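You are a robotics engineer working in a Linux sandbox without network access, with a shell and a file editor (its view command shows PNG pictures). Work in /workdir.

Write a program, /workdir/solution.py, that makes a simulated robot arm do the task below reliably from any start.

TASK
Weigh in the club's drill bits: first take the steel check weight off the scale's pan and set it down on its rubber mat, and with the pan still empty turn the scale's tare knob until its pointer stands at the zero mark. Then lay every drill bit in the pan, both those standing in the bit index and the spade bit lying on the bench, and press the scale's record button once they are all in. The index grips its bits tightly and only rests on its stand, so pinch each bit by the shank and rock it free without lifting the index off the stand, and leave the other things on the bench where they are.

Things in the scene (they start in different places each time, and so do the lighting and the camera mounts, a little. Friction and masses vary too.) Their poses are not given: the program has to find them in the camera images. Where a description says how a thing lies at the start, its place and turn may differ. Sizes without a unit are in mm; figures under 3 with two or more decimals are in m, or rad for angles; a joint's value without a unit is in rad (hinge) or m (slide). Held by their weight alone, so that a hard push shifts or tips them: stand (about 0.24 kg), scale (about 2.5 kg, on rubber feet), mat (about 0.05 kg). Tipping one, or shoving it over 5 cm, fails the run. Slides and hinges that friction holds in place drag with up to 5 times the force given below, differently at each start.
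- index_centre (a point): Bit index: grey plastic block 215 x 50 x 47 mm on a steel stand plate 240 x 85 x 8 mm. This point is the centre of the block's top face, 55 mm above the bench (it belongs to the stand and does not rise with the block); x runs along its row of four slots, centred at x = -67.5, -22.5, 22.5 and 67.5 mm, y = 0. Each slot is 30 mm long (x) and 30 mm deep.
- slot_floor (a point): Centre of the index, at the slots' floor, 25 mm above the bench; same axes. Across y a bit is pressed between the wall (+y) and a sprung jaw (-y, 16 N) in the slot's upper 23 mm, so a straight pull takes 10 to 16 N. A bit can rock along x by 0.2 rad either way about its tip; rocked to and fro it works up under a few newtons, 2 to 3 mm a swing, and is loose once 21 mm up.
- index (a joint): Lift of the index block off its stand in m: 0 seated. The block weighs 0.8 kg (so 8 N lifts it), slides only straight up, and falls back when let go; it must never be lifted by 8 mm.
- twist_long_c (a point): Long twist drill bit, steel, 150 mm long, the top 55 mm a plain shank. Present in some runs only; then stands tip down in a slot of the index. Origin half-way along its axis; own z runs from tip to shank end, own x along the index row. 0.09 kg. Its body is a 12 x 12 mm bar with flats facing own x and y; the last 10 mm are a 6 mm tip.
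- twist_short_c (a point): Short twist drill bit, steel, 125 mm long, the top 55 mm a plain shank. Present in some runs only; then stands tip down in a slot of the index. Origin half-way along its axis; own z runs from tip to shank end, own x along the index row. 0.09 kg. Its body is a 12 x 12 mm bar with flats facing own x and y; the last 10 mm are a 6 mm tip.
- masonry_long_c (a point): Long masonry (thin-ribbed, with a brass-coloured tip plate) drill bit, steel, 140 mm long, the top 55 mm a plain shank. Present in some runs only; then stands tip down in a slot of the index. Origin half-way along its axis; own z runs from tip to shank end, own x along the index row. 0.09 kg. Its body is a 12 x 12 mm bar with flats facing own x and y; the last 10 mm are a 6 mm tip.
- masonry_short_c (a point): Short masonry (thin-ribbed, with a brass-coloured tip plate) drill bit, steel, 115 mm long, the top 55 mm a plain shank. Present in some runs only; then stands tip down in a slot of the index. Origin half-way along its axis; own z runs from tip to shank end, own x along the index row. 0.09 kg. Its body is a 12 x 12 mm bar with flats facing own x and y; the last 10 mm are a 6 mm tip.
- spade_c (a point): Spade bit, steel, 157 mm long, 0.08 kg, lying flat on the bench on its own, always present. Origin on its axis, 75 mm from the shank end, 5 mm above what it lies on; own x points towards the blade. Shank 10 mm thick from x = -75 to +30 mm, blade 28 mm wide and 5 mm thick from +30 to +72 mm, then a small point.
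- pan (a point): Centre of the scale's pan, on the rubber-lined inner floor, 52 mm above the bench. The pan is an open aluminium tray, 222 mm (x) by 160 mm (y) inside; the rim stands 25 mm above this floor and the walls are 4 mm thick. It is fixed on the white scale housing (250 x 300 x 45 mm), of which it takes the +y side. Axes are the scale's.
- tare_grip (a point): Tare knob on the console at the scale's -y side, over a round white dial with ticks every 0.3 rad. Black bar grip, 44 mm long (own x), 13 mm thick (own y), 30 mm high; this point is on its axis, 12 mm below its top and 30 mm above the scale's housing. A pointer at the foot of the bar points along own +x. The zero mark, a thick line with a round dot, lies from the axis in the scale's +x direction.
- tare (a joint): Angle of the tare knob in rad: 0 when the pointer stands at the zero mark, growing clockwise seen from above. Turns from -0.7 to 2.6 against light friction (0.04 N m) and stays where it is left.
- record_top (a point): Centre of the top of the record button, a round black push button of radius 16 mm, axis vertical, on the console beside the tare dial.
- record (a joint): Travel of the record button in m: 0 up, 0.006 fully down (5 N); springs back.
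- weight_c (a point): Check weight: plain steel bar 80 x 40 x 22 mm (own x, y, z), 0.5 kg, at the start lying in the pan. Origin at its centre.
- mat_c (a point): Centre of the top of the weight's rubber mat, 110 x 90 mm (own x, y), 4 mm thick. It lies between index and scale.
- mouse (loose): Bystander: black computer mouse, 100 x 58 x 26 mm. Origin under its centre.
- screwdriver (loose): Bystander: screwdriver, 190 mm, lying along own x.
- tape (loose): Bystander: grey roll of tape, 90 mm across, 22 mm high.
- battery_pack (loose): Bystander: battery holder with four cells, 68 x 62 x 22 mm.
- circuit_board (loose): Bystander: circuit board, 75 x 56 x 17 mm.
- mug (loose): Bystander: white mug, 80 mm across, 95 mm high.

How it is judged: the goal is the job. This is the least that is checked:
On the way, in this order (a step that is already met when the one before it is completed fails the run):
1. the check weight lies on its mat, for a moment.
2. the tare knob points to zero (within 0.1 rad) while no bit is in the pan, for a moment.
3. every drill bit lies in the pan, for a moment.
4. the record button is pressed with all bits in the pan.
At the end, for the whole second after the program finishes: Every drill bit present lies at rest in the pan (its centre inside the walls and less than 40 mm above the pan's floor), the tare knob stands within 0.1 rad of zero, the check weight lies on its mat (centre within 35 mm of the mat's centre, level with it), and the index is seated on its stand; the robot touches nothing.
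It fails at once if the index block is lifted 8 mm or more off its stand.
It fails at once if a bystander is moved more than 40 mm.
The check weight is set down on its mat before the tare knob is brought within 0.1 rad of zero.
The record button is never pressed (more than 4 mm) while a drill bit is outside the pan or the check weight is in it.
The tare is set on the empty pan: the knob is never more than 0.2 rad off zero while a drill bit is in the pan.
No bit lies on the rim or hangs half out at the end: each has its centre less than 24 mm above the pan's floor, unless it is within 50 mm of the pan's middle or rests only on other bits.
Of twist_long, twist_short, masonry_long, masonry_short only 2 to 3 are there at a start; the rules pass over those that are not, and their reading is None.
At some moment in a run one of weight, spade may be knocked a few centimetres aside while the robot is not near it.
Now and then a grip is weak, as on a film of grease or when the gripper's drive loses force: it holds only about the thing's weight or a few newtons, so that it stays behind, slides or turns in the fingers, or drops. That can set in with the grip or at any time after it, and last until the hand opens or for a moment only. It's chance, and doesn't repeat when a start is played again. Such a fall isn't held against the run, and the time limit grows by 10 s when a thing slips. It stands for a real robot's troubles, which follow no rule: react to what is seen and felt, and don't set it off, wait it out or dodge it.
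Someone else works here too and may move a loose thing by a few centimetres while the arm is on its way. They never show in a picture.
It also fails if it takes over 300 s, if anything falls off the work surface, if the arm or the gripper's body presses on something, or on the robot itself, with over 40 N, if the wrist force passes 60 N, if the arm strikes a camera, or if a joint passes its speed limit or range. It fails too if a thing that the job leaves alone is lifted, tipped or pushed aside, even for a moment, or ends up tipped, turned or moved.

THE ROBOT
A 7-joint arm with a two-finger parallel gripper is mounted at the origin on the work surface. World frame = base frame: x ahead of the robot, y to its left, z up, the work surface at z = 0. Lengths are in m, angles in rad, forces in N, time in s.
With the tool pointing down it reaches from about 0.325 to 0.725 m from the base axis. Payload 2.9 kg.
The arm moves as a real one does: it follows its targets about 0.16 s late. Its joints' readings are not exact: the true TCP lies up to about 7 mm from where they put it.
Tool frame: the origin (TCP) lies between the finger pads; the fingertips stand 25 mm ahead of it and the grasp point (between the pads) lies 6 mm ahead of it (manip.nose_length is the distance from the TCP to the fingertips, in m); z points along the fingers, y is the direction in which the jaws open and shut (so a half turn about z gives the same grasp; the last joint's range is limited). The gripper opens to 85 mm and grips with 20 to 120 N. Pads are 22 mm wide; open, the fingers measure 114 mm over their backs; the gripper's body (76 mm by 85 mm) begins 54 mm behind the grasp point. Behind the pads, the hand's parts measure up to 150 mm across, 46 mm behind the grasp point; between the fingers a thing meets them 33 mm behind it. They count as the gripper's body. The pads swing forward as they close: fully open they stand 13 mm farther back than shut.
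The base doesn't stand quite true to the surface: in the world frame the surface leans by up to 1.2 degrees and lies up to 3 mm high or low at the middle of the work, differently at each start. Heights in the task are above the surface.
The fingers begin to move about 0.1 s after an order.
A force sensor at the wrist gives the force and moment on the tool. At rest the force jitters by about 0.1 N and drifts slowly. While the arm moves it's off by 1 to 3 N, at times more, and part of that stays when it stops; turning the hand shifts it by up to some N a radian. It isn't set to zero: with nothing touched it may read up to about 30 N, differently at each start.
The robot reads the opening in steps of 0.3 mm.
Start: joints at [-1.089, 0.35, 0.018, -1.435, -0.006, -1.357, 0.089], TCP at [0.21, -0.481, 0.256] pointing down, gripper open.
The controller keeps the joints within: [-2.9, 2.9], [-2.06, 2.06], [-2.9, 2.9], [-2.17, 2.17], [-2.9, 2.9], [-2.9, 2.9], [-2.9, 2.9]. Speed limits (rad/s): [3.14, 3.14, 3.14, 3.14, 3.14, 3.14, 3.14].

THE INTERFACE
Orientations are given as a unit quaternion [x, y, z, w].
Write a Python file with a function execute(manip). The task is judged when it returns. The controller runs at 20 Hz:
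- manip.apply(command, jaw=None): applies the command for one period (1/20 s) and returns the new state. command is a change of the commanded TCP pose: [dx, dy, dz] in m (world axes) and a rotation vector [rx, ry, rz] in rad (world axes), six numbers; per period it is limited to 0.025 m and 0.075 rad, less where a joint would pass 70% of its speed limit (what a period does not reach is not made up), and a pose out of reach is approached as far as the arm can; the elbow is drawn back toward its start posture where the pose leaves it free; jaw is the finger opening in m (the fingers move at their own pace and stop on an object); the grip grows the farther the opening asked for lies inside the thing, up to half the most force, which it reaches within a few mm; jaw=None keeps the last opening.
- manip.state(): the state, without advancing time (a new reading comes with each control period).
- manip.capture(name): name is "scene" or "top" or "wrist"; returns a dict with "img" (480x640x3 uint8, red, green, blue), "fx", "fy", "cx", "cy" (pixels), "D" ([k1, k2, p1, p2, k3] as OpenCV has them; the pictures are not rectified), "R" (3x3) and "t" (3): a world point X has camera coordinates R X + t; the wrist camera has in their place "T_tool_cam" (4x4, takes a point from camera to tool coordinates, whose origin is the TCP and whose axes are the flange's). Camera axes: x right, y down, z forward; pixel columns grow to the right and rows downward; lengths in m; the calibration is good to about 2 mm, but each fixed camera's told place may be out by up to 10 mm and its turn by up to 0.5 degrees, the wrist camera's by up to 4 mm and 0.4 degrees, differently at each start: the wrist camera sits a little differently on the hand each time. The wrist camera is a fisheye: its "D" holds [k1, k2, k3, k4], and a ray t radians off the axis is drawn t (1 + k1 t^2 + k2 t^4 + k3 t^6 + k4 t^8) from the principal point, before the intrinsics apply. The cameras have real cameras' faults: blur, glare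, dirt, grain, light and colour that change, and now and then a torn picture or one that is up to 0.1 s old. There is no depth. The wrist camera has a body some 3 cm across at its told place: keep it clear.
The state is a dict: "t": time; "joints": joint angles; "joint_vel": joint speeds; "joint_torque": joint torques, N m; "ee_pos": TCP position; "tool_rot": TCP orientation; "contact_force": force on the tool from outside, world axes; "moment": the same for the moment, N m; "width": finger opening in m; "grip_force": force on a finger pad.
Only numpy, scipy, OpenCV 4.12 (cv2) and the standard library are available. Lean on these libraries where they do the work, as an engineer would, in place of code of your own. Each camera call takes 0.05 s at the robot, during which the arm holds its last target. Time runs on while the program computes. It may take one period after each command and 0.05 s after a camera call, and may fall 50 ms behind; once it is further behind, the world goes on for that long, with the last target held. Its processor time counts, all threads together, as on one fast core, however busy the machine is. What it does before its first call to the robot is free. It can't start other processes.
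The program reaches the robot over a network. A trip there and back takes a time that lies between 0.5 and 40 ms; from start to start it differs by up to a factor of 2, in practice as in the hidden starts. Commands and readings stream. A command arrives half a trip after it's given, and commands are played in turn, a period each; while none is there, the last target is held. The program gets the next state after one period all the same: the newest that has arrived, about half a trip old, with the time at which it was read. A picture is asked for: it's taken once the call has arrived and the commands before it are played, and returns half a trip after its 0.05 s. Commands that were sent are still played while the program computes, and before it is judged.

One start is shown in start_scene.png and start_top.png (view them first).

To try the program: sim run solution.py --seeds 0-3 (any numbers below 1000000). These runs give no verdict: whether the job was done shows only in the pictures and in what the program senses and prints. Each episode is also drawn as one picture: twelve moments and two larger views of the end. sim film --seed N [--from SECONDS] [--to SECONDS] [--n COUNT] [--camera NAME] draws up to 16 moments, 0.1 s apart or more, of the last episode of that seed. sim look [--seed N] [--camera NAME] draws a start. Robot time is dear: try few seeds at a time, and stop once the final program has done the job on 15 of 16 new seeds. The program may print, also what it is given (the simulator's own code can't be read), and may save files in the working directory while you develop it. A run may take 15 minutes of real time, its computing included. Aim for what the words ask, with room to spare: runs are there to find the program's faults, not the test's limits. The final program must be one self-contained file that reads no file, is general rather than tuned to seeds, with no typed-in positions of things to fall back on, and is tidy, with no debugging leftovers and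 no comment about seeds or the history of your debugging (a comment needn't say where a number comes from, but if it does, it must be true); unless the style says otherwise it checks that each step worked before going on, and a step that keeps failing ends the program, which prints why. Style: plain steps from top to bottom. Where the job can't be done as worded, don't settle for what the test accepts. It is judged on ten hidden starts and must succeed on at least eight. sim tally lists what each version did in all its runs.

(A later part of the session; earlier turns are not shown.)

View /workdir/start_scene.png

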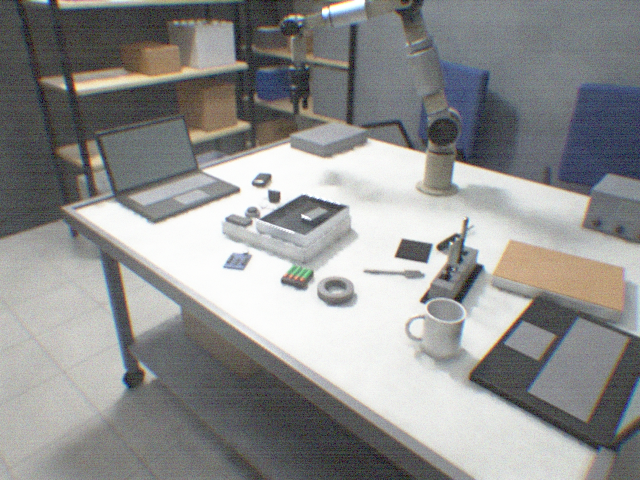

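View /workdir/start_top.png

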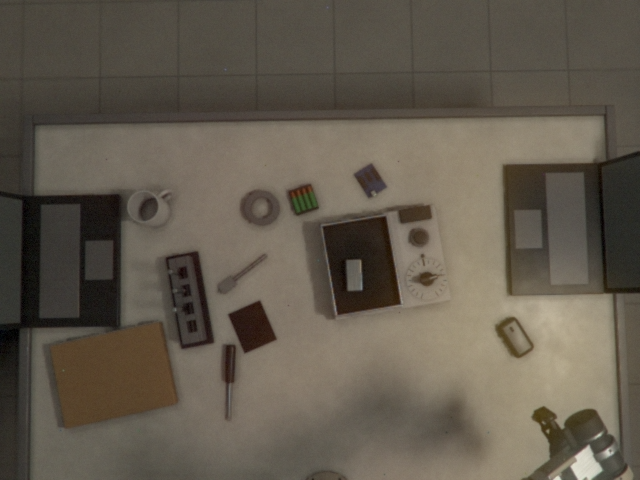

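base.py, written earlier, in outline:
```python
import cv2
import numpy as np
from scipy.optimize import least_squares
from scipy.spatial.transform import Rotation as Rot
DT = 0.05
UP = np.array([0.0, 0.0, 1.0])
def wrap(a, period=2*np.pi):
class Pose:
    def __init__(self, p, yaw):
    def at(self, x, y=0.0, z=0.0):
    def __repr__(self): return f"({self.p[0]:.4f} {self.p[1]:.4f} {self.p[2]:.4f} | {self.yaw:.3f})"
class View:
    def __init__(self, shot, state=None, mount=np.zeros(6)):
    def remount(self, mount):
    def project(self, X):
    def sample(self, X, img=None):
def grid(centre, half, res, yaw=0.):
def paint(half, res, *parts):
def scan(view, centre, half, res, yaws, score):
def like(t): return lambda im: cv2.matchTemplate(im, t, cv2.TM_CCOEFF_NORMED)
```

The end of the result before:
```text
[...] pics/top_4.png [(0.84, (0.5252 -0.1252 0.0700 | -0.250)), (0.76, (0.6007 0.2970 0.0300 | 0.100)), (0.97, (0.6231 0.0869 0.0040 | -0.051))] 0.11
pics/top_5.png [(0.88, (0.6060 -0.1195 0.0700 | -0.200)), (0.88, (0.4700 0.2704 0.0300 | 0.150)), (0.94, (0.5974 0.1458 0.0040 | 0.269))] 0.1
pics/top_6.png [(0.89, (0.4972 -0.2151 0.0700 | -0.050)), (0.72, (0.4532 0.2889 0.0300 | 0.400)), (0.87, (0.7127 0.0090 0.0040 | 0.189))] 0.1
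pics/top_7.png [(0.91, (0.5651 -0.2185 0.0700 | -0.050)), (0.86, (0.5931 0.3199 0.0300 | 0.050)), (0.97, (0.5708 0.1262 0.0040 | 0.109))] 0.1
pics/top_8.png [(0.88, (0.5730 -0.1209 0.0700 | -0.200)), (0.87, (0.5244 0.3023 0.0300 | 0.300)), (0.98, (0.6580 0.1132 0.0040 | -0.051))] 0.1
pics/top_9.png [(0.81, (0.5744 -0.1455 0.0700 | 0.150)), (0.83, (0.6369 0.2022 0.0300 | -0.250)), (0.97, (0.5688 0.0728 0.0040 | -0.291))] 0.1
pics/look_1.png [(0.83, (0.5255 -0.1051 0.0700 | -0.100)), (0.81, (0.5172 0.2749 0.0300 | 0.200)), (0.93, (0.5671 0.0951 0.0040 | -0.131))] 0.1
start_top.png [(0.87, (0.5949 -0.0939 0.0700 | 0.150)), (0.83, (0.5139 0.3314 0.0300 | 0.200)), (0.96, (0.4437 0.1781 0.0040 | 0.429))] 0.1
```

```bash
cd /workdir; cat base.py > probe.py; cat >> probe.py <<'E'
import pickle, os
def down(yaw): return Rot.from_euler('z',yaw)*Rot.from_euler('x',np.pi)
def execute(m):
    for i in range(10): s=m.apply(np.zeros(6))
    print(s['ee_pos'])
    cur=[s['ee_pos'].copy(),Rot.from_quat(s['tool_rot'])]
    out=[]
    def go(p,R,jaw=None,v=0.35):
        p=np.array(p); d=p-cur[0]; r=(R*cur[1].inv()).as_rotvec()
        n=int(max(np.linalg.norm(d)/v,np.linalg.norm(r)/1.3,0.4)*1.5*20)
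        u=np.linspace(0,1,n+1); u=3*u**2-2*u**3
        for k in np.diff(u): m.apply(np.r_[d*k,r*k],jaw)
        for i in range(8): s=m.apply(np.zeros(6),jaw)
        print(p.round(3),(s['ee_pos']-p).round(4),(Rot.from_quat(s['tool_rot'])*R.inv()).as_rotvec().round(3),s['joints'].round(2))
        cur[:]=[p,R]
        if np.linalg.norm(s['ee_pos']-p)>.004: cur[:]=[s['ee_pos'].copy(),Rot.from_quat(s['tool_rot'])]
    def cap(n):
        c=m.capture(n); c['state']=m.state(); c['name']=n; out.append(c); return c
    def look(p,z,h):
        go([p[0]-.073*np.cos(h),p[1]-.073*np.sin(h),z],down(h)); cap('wrist')
    top=cap('top');cap('scene')
    (_,pan),(_,idx),(_,mat)=coarse(View(top)); print(pan,idx,mat)
    look(pan.at(0,-.09),.17,pan.yaw-1.4)
    look(pan.at(0,-.05),.17,pan.yaw)
    look(pan.at(0,-.02),.17,pan.yaw+1.3)
    mid=(pan.at(0,.09)+idx.at(0,-.04))/2
    look([.48,mid[1]],.23,0)
    look(idx.at(0,-.13),.235,idx.yaw)
    look(idx.at(0,0),.235,idx.yaw)
    look(idx.at(0,.13),.235,idx.yaw)
    k=len([f for f in os.listdir('d') if f.startswith('p')])
    pickle.dump(out,open(f'd/p{k}_{int(pan.p[0]*1e4)}.pkl','wb'))
E
sim run probe.py --seeds 9-14; ls d
```

```text
seed 9: ran (13.42 s, 0.1 s of it while the program computed)
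  peaks (forces smoothed over 0.04 s; joint_speed as a share of its limit): {'wrist_N': 3.21, 'joint_speed': 0.65}
  printed:
    [ 0.20989148 -0.48222512  0.2534441 ]
    (0.4817 -0.1196 0.0700 | -0.150) (0.5593 0.3090 0.0300 | 0.100) (0.6521 0.0689 0.0040 | 0.109)
    [ 0.467 -0.136  0.17 ] [-0.0006 -0.0001  0.0033] [-0.007  0.001  0.002] [-0.29  0.31  0.13 -1.72 -0.05 -1.12  1.4 ]
    [ 0.402 -0.158  0.17 ] [0.0005 0.0003 0.0027] [-0.002 -0.003  0.004] [-0.37  0.19  0.12 -1.87 -0.03 -1.08 -0.1 ]
    [ 0.449 -0.206  0.17 ] [-0.0009  0.001   0.0031] [ 0.002 -0.002  0.001] [-0.47  0.32  0.16 -1.71 -0.05 -1.12 -1.44]
    [0.407 0.119 0.23 ] [-0.0005  0.0019  0.0025] [-0.001 -0.003  0.002] [ 0.25  0.11  0.16 -1.8  -0.02 -1.23  0.42]
    [0.5   0.172 0.235] [-0.0007  0.0019  0.0031] [ 0.001 -0.004  0.003] [ 0.3   0.34  0.17 -1.49 -0.06 -1.31  0.37]
    [0.487 0.302 0.235] [0.     0.0005 0.003 ] [-0.002 -0.005  0.003] [ 0.51  0.44  0.19 -1.35 -0.09 -1.36  0.59]
    [0.474 0.431 0.235] [-0.0008  0.0015  0.0029] [ 0.    -0.003  0.004] [ 0.69  0.61  0.22 -1.08 -0.13 -1.46  0.78]
seed 10: ran (13.72 s, 0.12 s of it while the program computed)
  peaks (forces smoothed over 0.04 s; joint_speed as a share of its limit): {'wrist_N': 2.79, 'joint_speed': 0.61}
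  printed:
    [ 0.20993999 -0.47898509  0.25334524]
    (0.5730 -0.1675 0.0700 | 0.100) (0.5287 0.2834 0.0300 | 0.150) (0.7054 0.0260 0.0040 | -0.051)
    [ 0.562 -0.187  0.17 ] [-0.0005 -0.0028  0.0033] [-0.01   0.004  0.003] [-0.35  0.54  0.15 -1.37 -0.09 -1.24  1.12]
    [ 0.505 -0.225  0.17 ] [-0.0005 -0.0015 -0.001 ] [ 0.     0.005 -0.001] [-0.52  0.44  0.25 -1.53 -0.12 -1.18 -0.35]
    [ 0.563 -0.259  0.17 ] [-0.0003 -0.0001  0.0005] [-0.005  0.    -0.001] [-0.57  0.58  0.34 -1.32 -0.2  -1.27 -1.62]
    [0.407 0.083 0.23 ] [ 0.001   0.0023 -0.0004] [0.001 0.002 0.   ] [ 0.22  0.11  0.1  -1.81 -0.01 -1.23  0.32]
    [0.476 0.144 0.235] [-0.0007  0.0013 -0.0003] [0.002 0.003 0.   ] [ 0.28  0.28  0.13 -1.58 -0.03 -1.28  0.27]
    [0.457 0.272 0.235] [ 0.0002  0.0004 -0.0003] [-0.001  0.002  0.002] [ 0.5   0.36  0.16 -1.48 -0.06 -1.31  0.52]
    [0.437 0.401 0.235] [-0.0002  0.0008 -0.0003] [0.001 0.003 0.001] [ 0.69  0.5   0.19 -1.27 -0.09 -1.38  0.73]
seed 11: ran (13.18 s, 0.11 s of it while the program computed)
  peaks (forces smoothed over 0.04 s; joint_speed as a share of its limit): {'wrist_N': 3.01, 'joint_speed': 0.58}
  printed:
    [ 0.20974996 -0.47939419  0.2535776 ]
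    (0.5077 -0.2220 0.0700 | -0.200) (0.5869 0.2193 0.0300 | 0.150) (0.6578 0.0551 0.0040 | 0.109)
    [ 0.492 -0.237  0.17 ] [-0.0005 -0.0016  0.0032] [-0.007  0.002  0.001] [-0.43  0.44  0.09 -1.52 -0.05 -1.18  1.27]
    [ 0.426 -0.256  0.17 ] [-0.0001 -0.0034  0.0023] [-0.002 -0.004  0.   ] [-0.6   0.33  0.17 -1.69 -0.06 -1.12 -0.2 ]
    [ 0.471 -0.307  0.17 ] [-0.0011  0.0002  0.0011] [-0.003  0.    -0.002] [-0.68  0.45  0.26 -1.52 -0.13 -1.19 -1.5 ]
    [0.407 0.023 0.23 ] [0.0009 0.0033 0.0003] [ 0.001 -0.     0.001] [ 0.04  0.08  0.14 -1.84 -0.01 -1.22  0.19]
    [0.534 0.08  0.235] [-0.0012  0.0027  0.0006] [ 0.002 -0.     0.001] [ 0.1   0.37  0.18 -1.46 -0.07 -1.32  0.14]
    [0.515 0.208 0.235] [0.0003 0.0011 0.0005] [-0.002 -0.001  0.001] [ 0.34  0.41  0.19 -1.41 -0.08 -1.33  0.38]
    [0.495 0.337 0.235] [0.0003 0.001  0.0005] [-0.    -0.001 -0.001] [ 0.54  0.51  0.2  -1.25 -0.1  -1.39  0.59]
seed 12: ran (13.88 s, 0.11 s of it while the program computed)
  peaks (forces smoothed over 0.04 s; joint_speed as a share of its limit): {'wrist_N': 2.34, 'joint_speed': 0.62}
  printed:
    [ 0.215156   -0.47954227  0.25585557]
    (0.5803 -0.0751 0.0700 | -0.050) (0.5700 0.3062 0.0300 | -0.200) (0.7051 0.0918 0.0040 | -0.211)
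    [ 0.567 -0.093  0.17 ] [-0.0058 -0.0044  0.001 ] [-0.003  0.006 -0.007] [-0.2   0.49  0.16 -1.46 -0.09 -1.21  1.43]
    [ 0.505 -0.121  0.17 ] [ 0.0002  0.0013 -0.0011] [-0.     0.006  0.003] [-0.32  0.37  0.23 -1.64 -0.09 -1.15 -0.02]
    [ 0.556 -0.164  0.17 ] [-0.      0.0021  0.0003] [-0.006 -0.001  0.002] [-0.41  0.49  0.3  -1.46 -0.16 -1.21 -1.34]
    [0.407 0.141 0.23 ] [ 0.001   0.0042 -0.0007] [0.    0.004 0.002] [ 0.33  0.14  0.12 -1.77 -0.02 -1.23  0.46]
    [0.473 0.193 0.235] [-0.0012 -0.0023  0.0003] [ 0.001  0.001 -0.001] [ 0.4   0.31  0.1  -1.54 -0.03 -1.29  0.7 ]
    [0.498 0.321 0.235] [ 0.     -0.0027  0.0003] [-0.001 -0.    -0.001] [ 0.54  0.5   0.15 -1.27 -0.08 -1.38  0.9 ]
    [0.524 0.448 0.235] [-0.0004 -0.0022  0.0002] [ 0.001  0.001 -0.   ] [ 0.67  0.75  0.22 -0.85 -0.15 -1.56  1.04]
seed 13: ran (13.69 s, 0.1 s of it while the program computed)
  peaks (forces smoothed over 0.04 s; joint_speed as a share of its limit): {'wrist_N': 2.38, 'joint_speed': 0.65}; upsets: ['mat was moved 32 mm at 9.5 s']
  printed:
    [ 0.20992083 -0.48215978  0.25350696]
    (0.5395 -0.0864 0.0700 | -0.100) (0.6288 0.3147 0.0300 | -0.200) (0.6192 0.1985 0.0040 | 0.109)
    [ 0.525 -0.103  0.17 ] [0.     0.     0.0032] [-0.007 -0.001  0.002] [-0.22  0.41  0.15 -1.57 -0.07 -1.16  1.45]
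    [ 0.462 -0.129  0.17 ] [0.0001 0.0004 0.0024] [-0.001 -0.002  0.003] [-0.33  0.29  0.19 -1.75 -0.06 -1.11 -0.03]
    [ 0.511 -0.174  0.17 ] [-0.0016 -0.0015  0.0034] [-0.001 -0.002 -0.001] [-0.43  0.41  0.24 -1.58 -0.1  -1.17 -1.36]
    [0.407 0.139 0.23 ] [ 0.0012  0.0033 -0.0019] [ 0.001 -0.002  0.002] [ 0.31  0.14  0.14 -1.78 -0.02 -1.22  0.46]
    [0.531 0.202 0.235] [0.0005 0.0037 0.0004] [ 0.004 -0.005  0.004] [ 0.35  0.44  0.14 -1.35 -0.06 -1.34  0.69]
    [0.557 0.329 0.235] [ 0.0012  0.0027 -0.0005] [ 0.    -0.005  0.004] [ 0.5   0.64  0.19 -1.05 -0.12 -1.46  0.87]
    [0.583 0.457 0.235] [ 0.0016  0.0018 -0.0005] [ 0.    -0.004  0.002] [ 0.66  0.97  0.3  -0.44 -0.25 -1.75  0.98]
seed 14: ran (13.68 s, 0.12 s of it while the program computed)
  peaks (forces smoothed over 0.04 s; joint_speed as a share of its limit): {'wrist_N': 2.62, 'joint_speed': 0.59}
  printed:
    [ 0.21119262 -0.48150784  0.2561216 ]
    (0.5715 -0.1084 0.0700 | -0.200) (0.3922 0.2538 0.0300 | 0.050) (0.4225 0.0877 0.0040 | -0.051)
    [ 0.556 -0.124  0.17 ] [-0.0017 -0.0016  0.0008] [-0.002  0.001 -0.002] [-0.24  0.49  0.14 -1.46 -0.07 -1.2   1.51]
    [ 0.49  -0.143  0.17 ] [-0.0015 -0.0009 -0.0003] [-0.001  0.004  0.   ] [-0.36  0.35  0.21 -1.67 -0.08 -1.13  0.07]
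    [ 0.534 -0.193  0.17 ] [-0.0022 -0.0009  0.0009] [-0.005 -0.002 -0.002] [-0.47  0.46  0.28 -1.5  -0.14 -1.19 -1.26]
    [0.407 0.097 0.23 ] [-0.0009  0.0022  0.    ] [-0.001  0.002  0.   ] [ 0.22  0.11  0.13 -1.81 -0.02 -1.23  0.36]
    [0.326 0.12  0.235] [-0.0009 -0.0015  0.0001] [ 0.     0.001 -0.008] [ 0.39 -0.06  0.09 -1.97  0.01 -1.23  0.43]
    [0.319 0.25  0.235] [-0.0025  0.0002 -0.0001] [-0.002  0.003  0.001] [ 0.61  0.06  0.18 -1.85 -0.01 -1.24  0.74]
    [0.313 0.38  0.235] [-0.0006 -0.0007  0.0003] [-0.003 -0.    -0.002] [ 0.8   0.26  0.21 -1.62 -0.06 -1.28  0.98]
seed 9 drawn, picture: /workdir/pics/film_8_9.png
seed 10 drawn, picture: /workdir/pics/film_8_10.png
seed 11 drawn, picture: /workdir/pics/film_8_11.png
seed 12 drawn, picture: /workdir/pics/film_8_12.png
seed 13 drawn, picture: /workdir/pics/film_8_13.png
seed 14 drawn, picture: /workdir/pics/film_8_14.png
6 run
p0.pkl
p1_5076.pkl
p2_5729.pkl
p3_4816.pkl
p4_5803.pkl
p5_5394.pkl
p6_5714.pkl
w0.png
```

```bash
cd /workdir; cat > t2.py <<'E'
from base import *
import pickle,glob
S=[c['state'] for f in glob.glob('d/p*.pkl') for c in pickle.load(open(f,'rb'))]
def fk(q,d,sg=(1,1,1,-1,1,-1,1)):
    R=np.eye(3);p=np.zeros(3)
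    for i,(a,l) in enumerate(zip('zyzyzyz',[d[0],0,d[1],0,d[2],0,d[3]])):
        R=R@Rot.from_euler(a,q[i]*sg[i]).as_matrix();p=p+R[:,2]*l
    return p,R
r=least_squares(lambda d:np.concatenate([fk(s['joints'],d)[0]-s['ee_pos'] for s in S]),[.3,.4,.4,.3]);print(r.x,abs(r.fun).max())
rows=[]
for f in sorted(glob.glob('d/p*_*.pkl')):
    o=pickle.load(open(f,'rb'))
    rows.append(np.hstack([o[i]['img'][40:340,110:530,::-1] for i in (3,5,6,7,8)]))
cv2.imwrite('m.png',np.vstack(rows))
E
python3 t2.py
```

View /workdir/m.png

```text
[0.18875678 0.50542838 0.36418965 0.33267042] 0.04990641727414141
```

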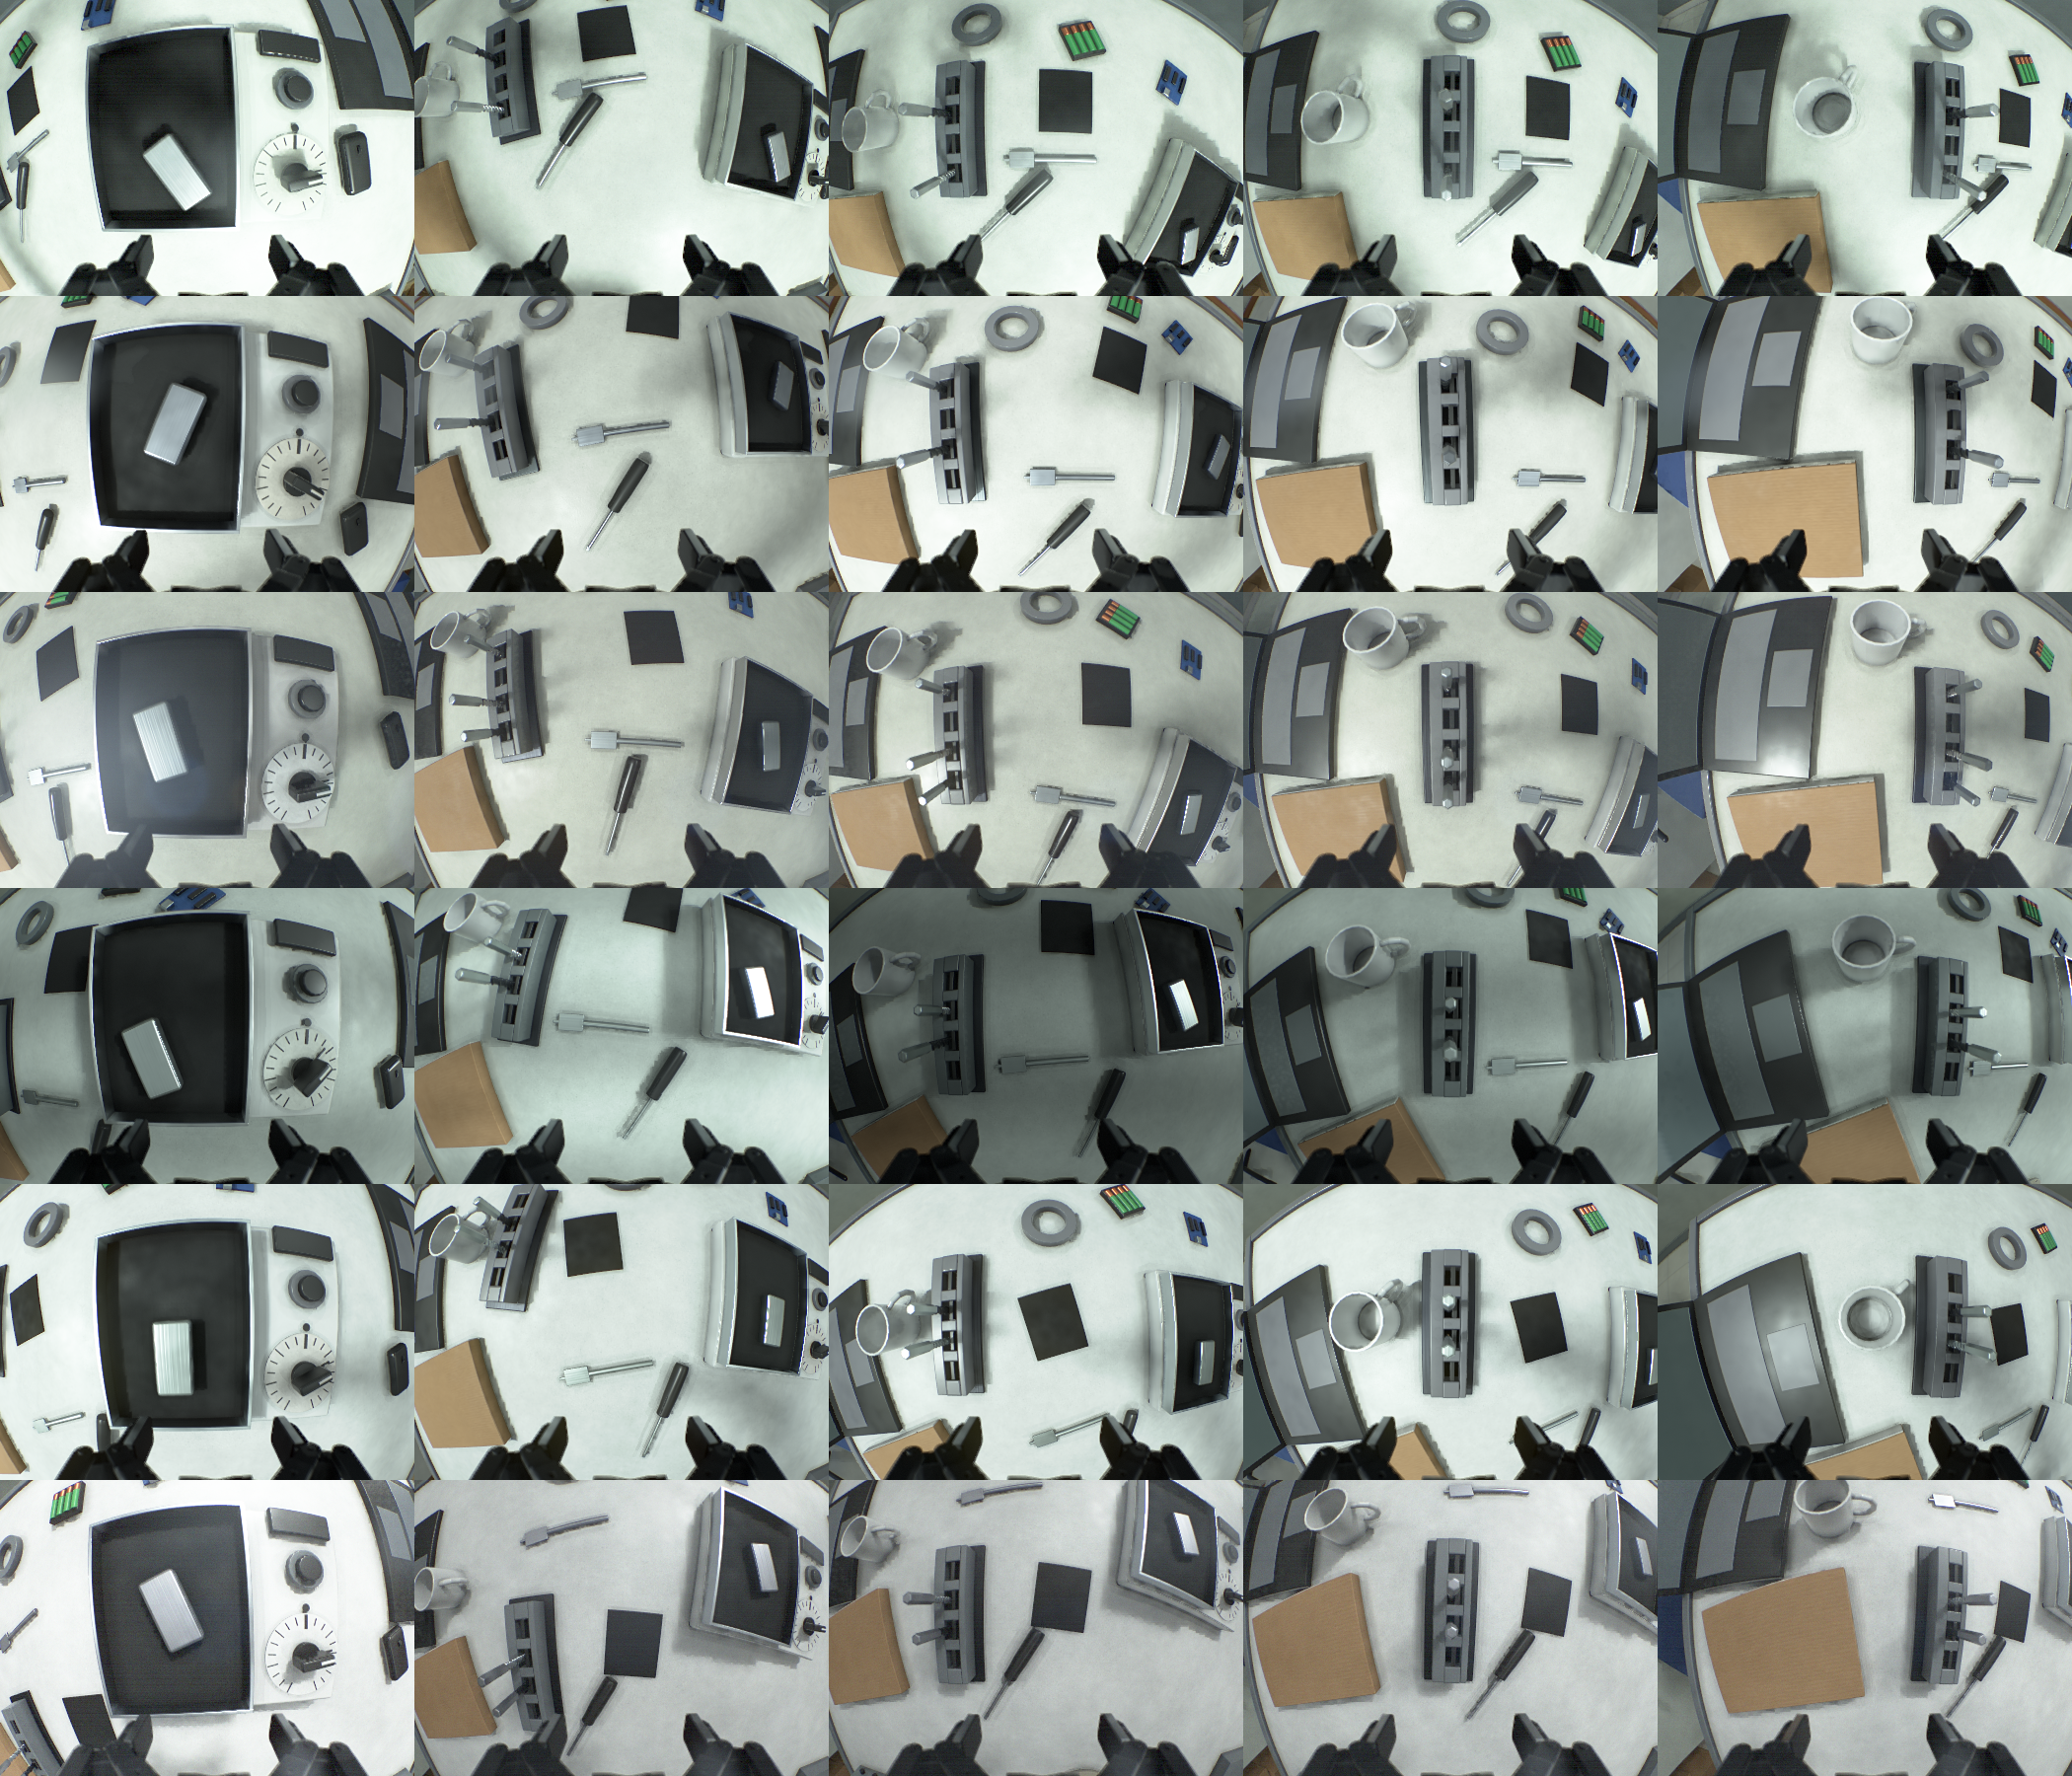

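```bash
cd /workdir; cat > t3.py <<'E'
from base import *
import pickle,glob
rows=[]
for f in sorted(glob.glob('d/p*_*.pkl'))[:6]:
    o=pickle.load(open(f,'rb'));c=o[5];v=View(c,c['state']);s=c['state'];R=Rot.from_quat(s['tool_rot']).as_matrix()
    K=6;im=cv2.resize(c['img'][262:332,215:435,::-1],None,fx=K,fy=K,interpolation=cv2.INTER_CUBIC)
    for sg in(-1,1):
        y=sg*s['width']/2
        X=np.array([[-.011,y,.012],[.011,y,.012],[.011,y+sg*.007,.012],[.011,y+sg*.007,-.025]])@R.T+s['ee_pos']
        u=(v.project(X)-[215,262]+.5)*K
        cv2.polylines(im,[u.astype(int)],False,(0,0,255),1)
    rows.append(im[:300]);print(c['T_tool_cam'][:3,3])
cv2.imwrite('m.png',np.vstack(rows))
E
python3 t3.py
```

View /workdir/m.png

```text
[ 0.0731688  -0.00244583 -0.11839139]
[ 0.07317085 -0.00245238 -0.11838503]
[ 0.0731733  -0.00244921 -0.11838658]
[ 0.0731678  -0.00245349 -0.11838547]
[ 0.07317231 -0.00244791 -0.1183881 ]
[ 0.07317041 -0.00245278 -0.1183849 ]
```

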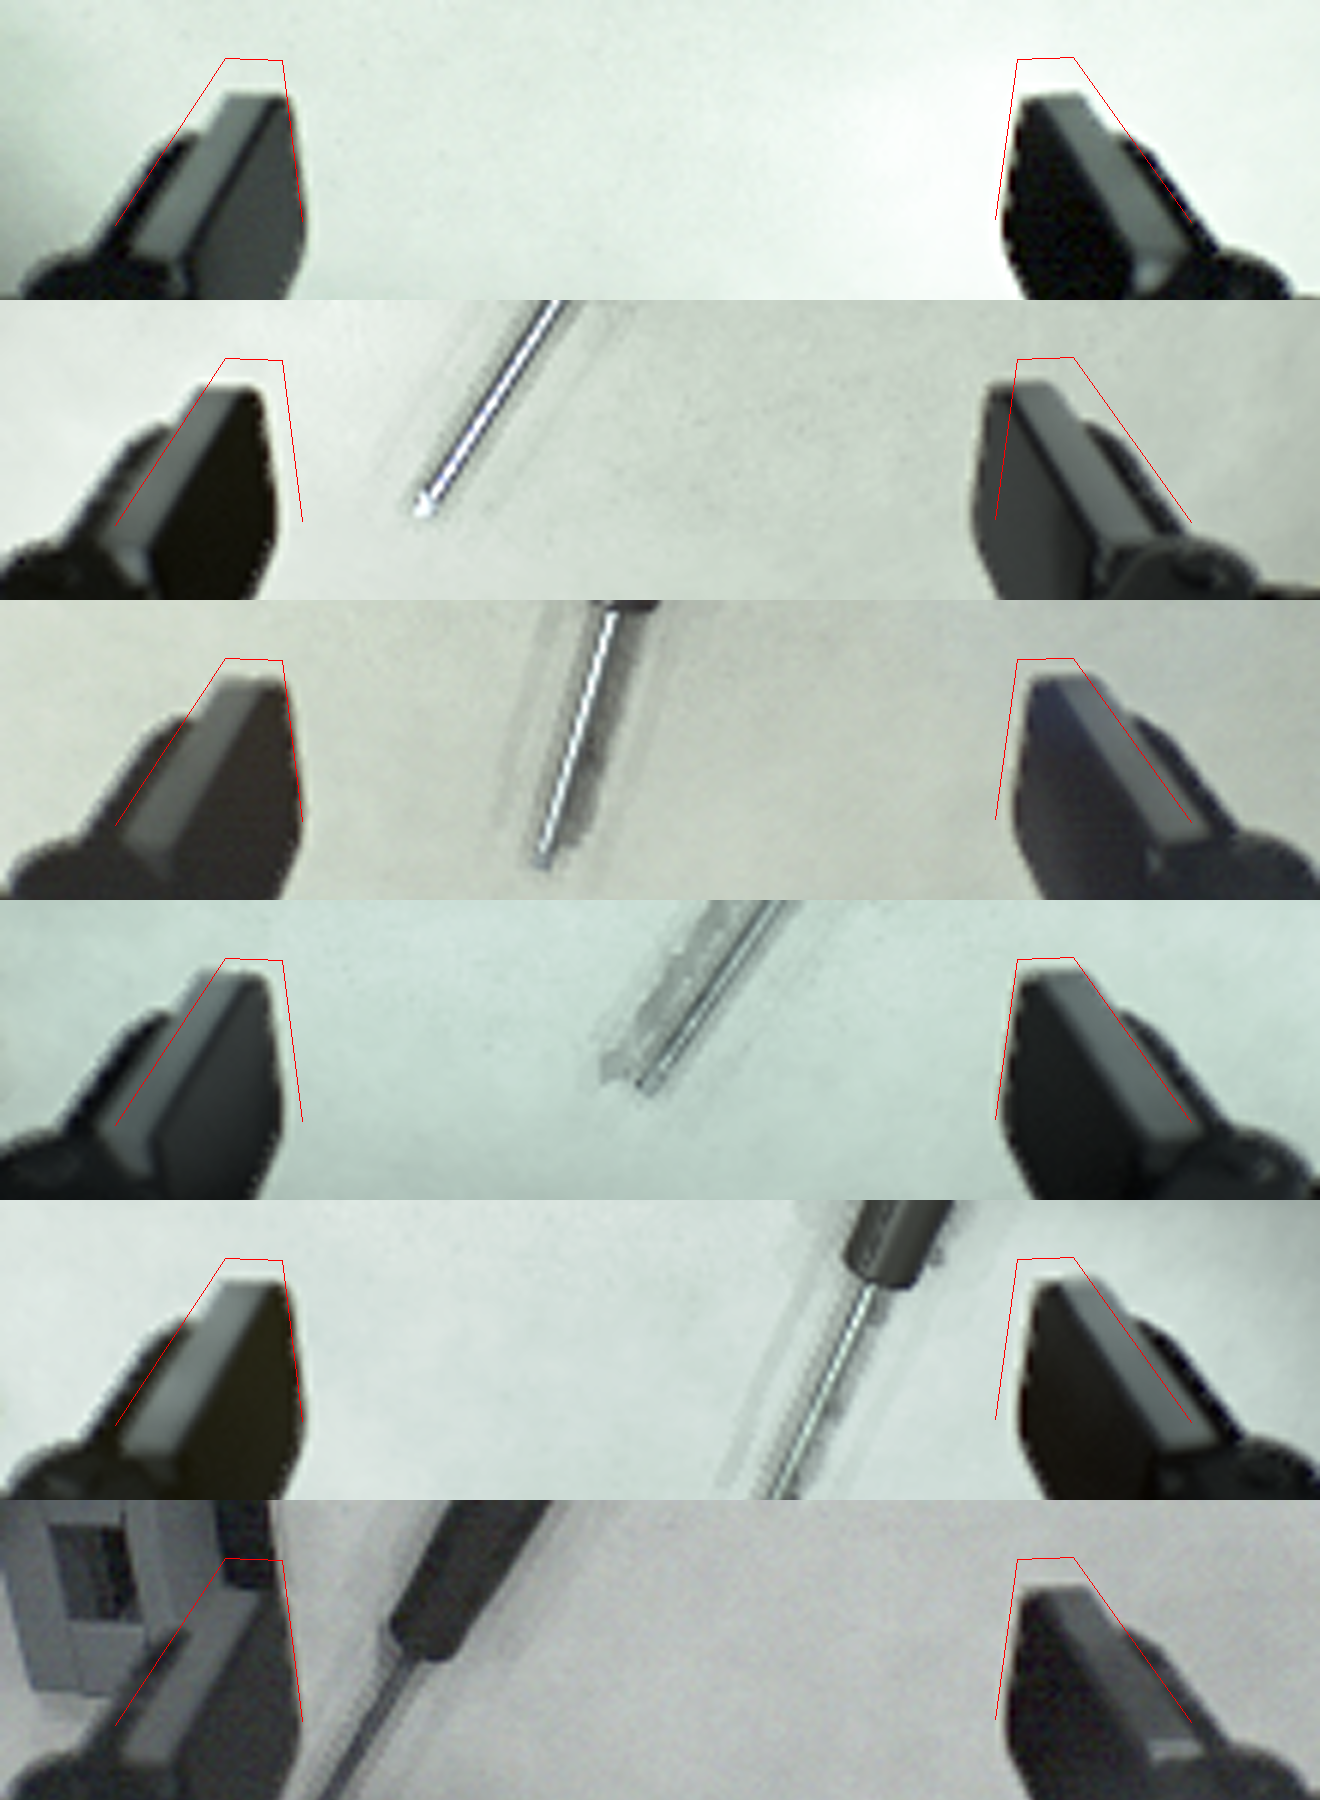

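```bash
cd /workdir; cat >> base.py <<'E'

from scipy.ndimage import gaussian_filter1d

def edge(a, b, sign=0, step=0.004, side=None):
    """rows: point, normal, tangent, sign"""
    a, b = np.array(a, float), np.array(b, float)
    n = max(round(np.linalg.norm(b - a) / step), 1)
    t = (b - a) / np.linalg.norm(b - a)
    normal = np.cross(t, UP) if side is None else side
    return np.array([[*(a + (b - a) * (i + 0.5) / n), *normal, *t, sign] for i in range(n)])

def ring(points, z, sign=0, step=0.004):
    return np.vstack([edge([*a, z], [*b, z], sign, step) for a, b in zip(points, np.roll(points, -1, 0))])

def box(lx, ly, z, sign=0, at=(0, 0), step=0.004):
    return ring(np.array([[-1, -1], [1, -1], [1, 1], [-1, 1]]) * [lx / 2, ly / 2] + at, z, sign, step)

def disc(r, z, sign=0, at=(0, 0), n=16):
    a = np.arange(n) * 2 * np.pi / n
    return ring(r / np.cos(np.pi / n) * np.c_[np.cos(a), np.sin(a)] + at, z, sign, 1)

def stroke(angle, r0, r1, width):
    R = Pose([0, 0, 0], angle).R; w = width / 2
    return np.vstack([edge(R @ [r0, -w, 0], R @ [r1, -w, 0], 1), edge(R @ [r1, w, 0], R @ [r0, w, 0], 1)])

def clear(view, X):
    u, v = np.moveaxis(view.project(X), -1, 0)
    ok = (u > 3) & (u < 636) & (v > 3) & (v < 476)
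    if view.fisheye:
        du = abs(u - 323)
        gap = 650 * view.state["width"] - 4
        ok &= (np.hypot(u - 320, v - 240) < 290) & ((v < 262) | (du < gap) & (v < 330) | (du > gap + 35 + 1.5 * (v - 262)))
    return ok

def trace(view, X, N, T, sign, reach):
    step = 0.0004
    offs = np.arange(-round(reach / step) - 5, round(reach / step) + 6) * step
    line = X[:, None] + N[:, None] * offs[:, None]
    prof = sum(view.sample(line + T[:, None] * d) for d in (-0.0012, 0, 0.0012)) / 3
    g = gaussian_filter1d(prof, 1.5, axis=1, order=1) / 0.4
    g = np.where(sign[:, None] == 0, abs(g), g * sign[:, None])
    k = 5 + np.argmax((g * (1 - 0.5 * (offs / reach) ** 2))[:, 5:-5], 1)
    a, b, c = (g[np.arange(len(g)), k + d] for d in (-1, 0, 1))
    sub = np.clip((a - c) / (2 * np.minimum(a - 2 * b + c, -1e-6)), -1, 1)
    q = view.project(X + N * (offs[k] + sub * step)[:, None])
    t = view.project(X + T * 0.001) - view.project(X)
    n = t[:, ::-1] * [1, -1] / np.linalg.norm(t, axis=1, keepdims=True)
    return q, n, b > 0.02

def fit_edges(views, model, place, sigma, reaches, masked=True):
    x = np.zeros(len(sigma))
    def world(x):
        p, R = place(x); return model[:, :3] @ R.T + p, R
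    for reach in reaches:
        X, R = world(x)
        found = []; total = 0
        for view in views:
            q, n, ok = trace(view, X, model[:, 3:6] @ R.T, model[:, 6:9] @ R.T, model[:, 9], reach)
            seen = clear(view, X) if masked else np.ones(len(X), bool)
            total += seen.sum(); ok &= seen
            found.append((view, q[ok], n[ok], ok))
        def misfit(x):
            X, _ = world(x)
            return np.concatenate([((v.project(X[ok]) - q) * n).sum(1) for v, q, n, ok in found] + [x / sigma])
        r = least_squares(misfit, x, x_scale=sigma, loss="cauchy", f_scale=max(reach * 250, 0.6), max_nfev=12)
        x = r.x
    return x, np.sum(abs(r.fun[:-len(x)]) < 1.0) / max(total, len(model) * len(views) / 2)

def refine(views, model, pose, reaches=(0.008, 0.004, 0.002), dz=0.01):
    def place(x): return pose.p + x[:3], Pose(pose.p, pose.yaw + x[3]).R
    x, q = fit_edges(views, model, place, np.array([.02, .02, dz, .2]), reaches)
    return Pose(pose.p + x[:3], pose.yaw + x[3]), q

DIAL = np.vstack([disc(0.005, 0, 1, (0.06, 0), 8), stroke(0, .036, .049, .004)] + [stroke(k * .3, .041, .049, .0015) for k in range(-8, 9) if k])
PAN = box(.222, .16, .025, 1, step=.008)
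E
cat > t4.py <<'E'
from base import *
import pickle,glob,time
rows=[]
for f in sorted(glob.glob('d/p*_*.pkl')):
    o=pickle.load(open(f,'rb'));V=[View(c,c['state']) for c in o]
    (_,pan),(_,idx),(_,mat)=coarse(V[0]); pan.p[2]=.052
    print(f,pan);ims=[]
    for v in V[2:5]:
        p,q=refine([v],PAN,pan,(.02,.01,.005,.003)); 
        d,q2=refine([v],DIAL,Pose(p.at(-.055,-.153,-.006),p.yaw),(.005,.003,.002))
        print('  ',p,round(q,2),d,round(q2,2),(p.R.T@(d.p-p.p)).round(4))
        if v is V[3]: d0=d;p0=p
        ims.append(v.sample(grid(d.at(.04),.12,.0005,d.yaw),v.img)[100:-100,:,::-1][::-1])
    def place(x):
        for v in V[2:5]: v.remount(np.r_[x[6:8],0,0,0,0])
        return d0.p+x[:3],Rot.from_rotvec(x[3:6]).as_matrix()@d0.R
    t=time.time()
    x,q=fit_edges(V[2:5],DIAL,place,np.array([.02,.02,.02,.02,.02,.1,.01,.01]),(.006,.004,.002,.002))
    print('  bundle',(x*1e3).round(1),q,time.time()-t, d0.p+x[:3])
    # fingers
    F=[]
    for sg in(-1,1):
        y=sg*.0426
        F+=[edge([-.009,y,.012],[.009,y,.012],1,.002,[0,-sg,0]),edge([.011,y+sg*.001,.012],[.011,y+sg*.006,.012],1,.001,[1,0,0]),edge([.011,y+sg*.007,.010],[.011,y+sg*.007,.002],1,.002,[0,sg,0])]
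    F=np.vstack(F)
    for v in V[5:8]:
        R=Rot.from_quat(v.state['tool_rot']).as_matrix()
        x,q=fit_edges([v],F,lambda x:(v.state['ee_pos']-R@x,R),np.array([.01,.01,.01]),(.007,.004,.002),False)
        print('  finger',(x*1e3).round(1),round(q,2))
    rows.append(np.hstack(ims))
cv2.imwrite('m.png',np.vstack(rows))
E
python3 t4.py
```

View /workdir/m.png

```text
d/p1_5076.pkl (0.5077 -0.2220 0.0520 | -0.200)
   (0.5213 -0.2202 0.0524 | -0.159) 0.96 (0.4367 -0.3728 0.0054 | -0.247) 0.35 [-0.0594 -0.1641 -0.047 ]
   (0.5189 -0.2229 0.0526 | -0.159) 0.93 (0.4437 -0.3602 0.0465 | -0.176) 0.27 [-0.0526 -0.1474 -0.006 ]
   (0.5221 -0.2265 0.0527 | -0.160) 0.84 (0.4402 -0.3838 0.0142 | -0.188) 0.36 [-0.0558 -0.1683 -0.0385]
  bundle [  -0.4   -4.4  -16.4 -321.1    2.8   58.8    4.5   -0.7] 0.31196581196581197 0.09984016418457031 [ 0.4432602  -0.36465899  0.03013654]
  finger [ 4.  -0.8  1.4] 1.0
  finger [ 4.  -0.8  1.3] 1.0
  finger [ 4.1 -0.8  1.3] 1.0
d/p2_5729.pkl (0.5730 -0.1675 0.0520 | 0.100)
   (0.5859 -0.1692 0.0546 | 0.086) 1.0 (0.5386 -0.3312 0.0479 | 0.089) 1.0 [-0.061  -0.1573 -0.0067]
   (0.5800 -0.1673 0.0556 | 0.090) 1.0 (0.5335 -0.3302 0.0483 | 0.091) 0.97 [-0.061  -0.158  -0.0073]
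   (0.5784 -0.1735 0.0546 | 0.087) 1.0 (0.5320 -0.3365 0.0484 | 0.089) 0.95 [-0.0604 -0.1583 -0.0063]
  bundle [ 2.6 -3.5  1.2  5.4  2.2 -2.1  2.2  3.7] 0.9786324786324786 0.05178356170654297 [ 0.53608767 -0.33372053  0.0495047 ]
  finger [3.2 3.3 0.5] 0.83
  finger [3.3 3.2 0.5] 0.89
  finger [3.3 3.2 0.6] 0.81
d/p3_4816.pkl (0.4817 -0.1196 0.0520 | -0.150)
   (0.4760 -0.1258 0.0579 | -0.149) 1.0 (0.4035 -0.2671 0.0513 | -0.163) 0.31 [-0.0506 -0.1505 -0.0067]
   (0.4772 -0.1262 0.0592 | -0.147) 1.0 (0.4033 -0.2639 0.0531 | -0.167) 0.35 [-0.0529 -0.1471 -0.0062]
   (0.4780 -0.1261 0.0588 | -0.146) 1.0 (0.4034 -0.2630 0.0526 | -0.159) 0.35 [-0.0539 -0.1463 -0.0062]
  bundle [  1.5  -0.9   0.8 -52.6 183.4 -11.7  -0.2  -0.9] 0.358974358974359 0.09659862518310547 [ 0.40475696 -0.26480627  0.05387876]
  finger [ 0.9 -1.   3.3] 0.86
  finger [ 0.9 -1.   3.2] 0.86
  finger [ 1.3 -1.3  2.5] 0.81
d/p4_5803.pkl (0.5803 -0.0751 0.0520 | -0.050)
   (0.5880 -0.0839 0.0605 | -0.039) 0.81 (0.5263 -0.2382 0.0285 | -0.046) 0.29 [-0.0556 -0.1565 -0.032 ]
   (0.5878 -0.0812 0.0604 | -0.038) 0.92 (0.5248 -0.2435 0.0233 | -0.072) 0.4 [-0.0567 -0.1646 -0.0372]
   (0.5857 -0.0814 0.0598 | -0.035) 0.96 (0.5211 -0.2476 0.0210 | -0.056) 0.4 [-0.0587 -0.1683 -0.0388]
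  bundle [ -3.5 -13.9 -24.1  24.7  -0.2  12.3   2.2   2.4] 0.3034188034188034 0.09392714500427246 [ 0.52131601 -0.25744573 -0.00086791]
  finger [-0.6  0.9  4.9] 0.94
  finger [-0.4  0.8  4.7] 0.83
  finger [-0.5  0.7  4.7] 0.83
d/p5_5394.pkl (0.5395 -0.0864 0.0520 | -0.100)
   (0.5316 -0.0932 0.0578 | -0.072) 1.0 (0.4591 -0.2462 0.0513 | -0.073) 1.0 [-0.0613 -0.1578 -0.0064]
   (0.5331 -0.0951 0.0588 | -0.072) 1.0 (0.4607 -0.2484 0.0525 | -0.073) 0.97 [-0.0612 -0.1581 -0.0064]
   (0.5352 -0.0933 0.0582 | -0.071) 1.0 (0.4631 -0.2469 0.0513 | -0.073) 0.97 [-0.0611 -0.1583 -0.0068]
  bundle [ 0.3  1.9 -1.6  2.1 -4.5  0.7  0.2 -2.2] 0.9871794871794872 0.04221200942993164 [ 0.46098855 -0.24647364  0.05082726]
  finger [ 0.9 -1.4  4.3] 0.89
  finger [ 0.9 -1.4  4.3] 0.89
  finger [ 1.1 -1.4  4.2] 0.89
d/p6_5714.pkl (0.5715 -0.1084 0.0520 | -0.200)
   (0.5780 -0.1175 0.0570 | -0.138) 0.86 (0.5082 -0.2554 0.0580 | -0.150) 0.29 [-0.0502 -0.1462  0.001 ]
   (0.5763 -0.1180 0.0580 | -0.138) 0.94 (0.4929 -0.2669 0.0495 | -0.144) 0.95 [-0.0622 -0.1589 -0.0085]
   (0.5771 -0.1199 0.0571 | -0.136) 1.0 (0.4939 -0.2707 0.0478 | -0.132) 0.82 [-0.0619 -0.1607 -0.0093]
  bundle [  1.7  -0.2  -0.1  -5.1 -17.9   3.3   1.8  -0.2] 0.9529914529914529 0.04930543899536133 [ 0.494663   -0.26703078  0.04932281]
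  finger [ 2.7 -0.4  2.7] 0.75
  finger [ 2.6 -0.4  2.9] 0.94
  finger [ 2.7 -0.4  2.8] 0.94
```

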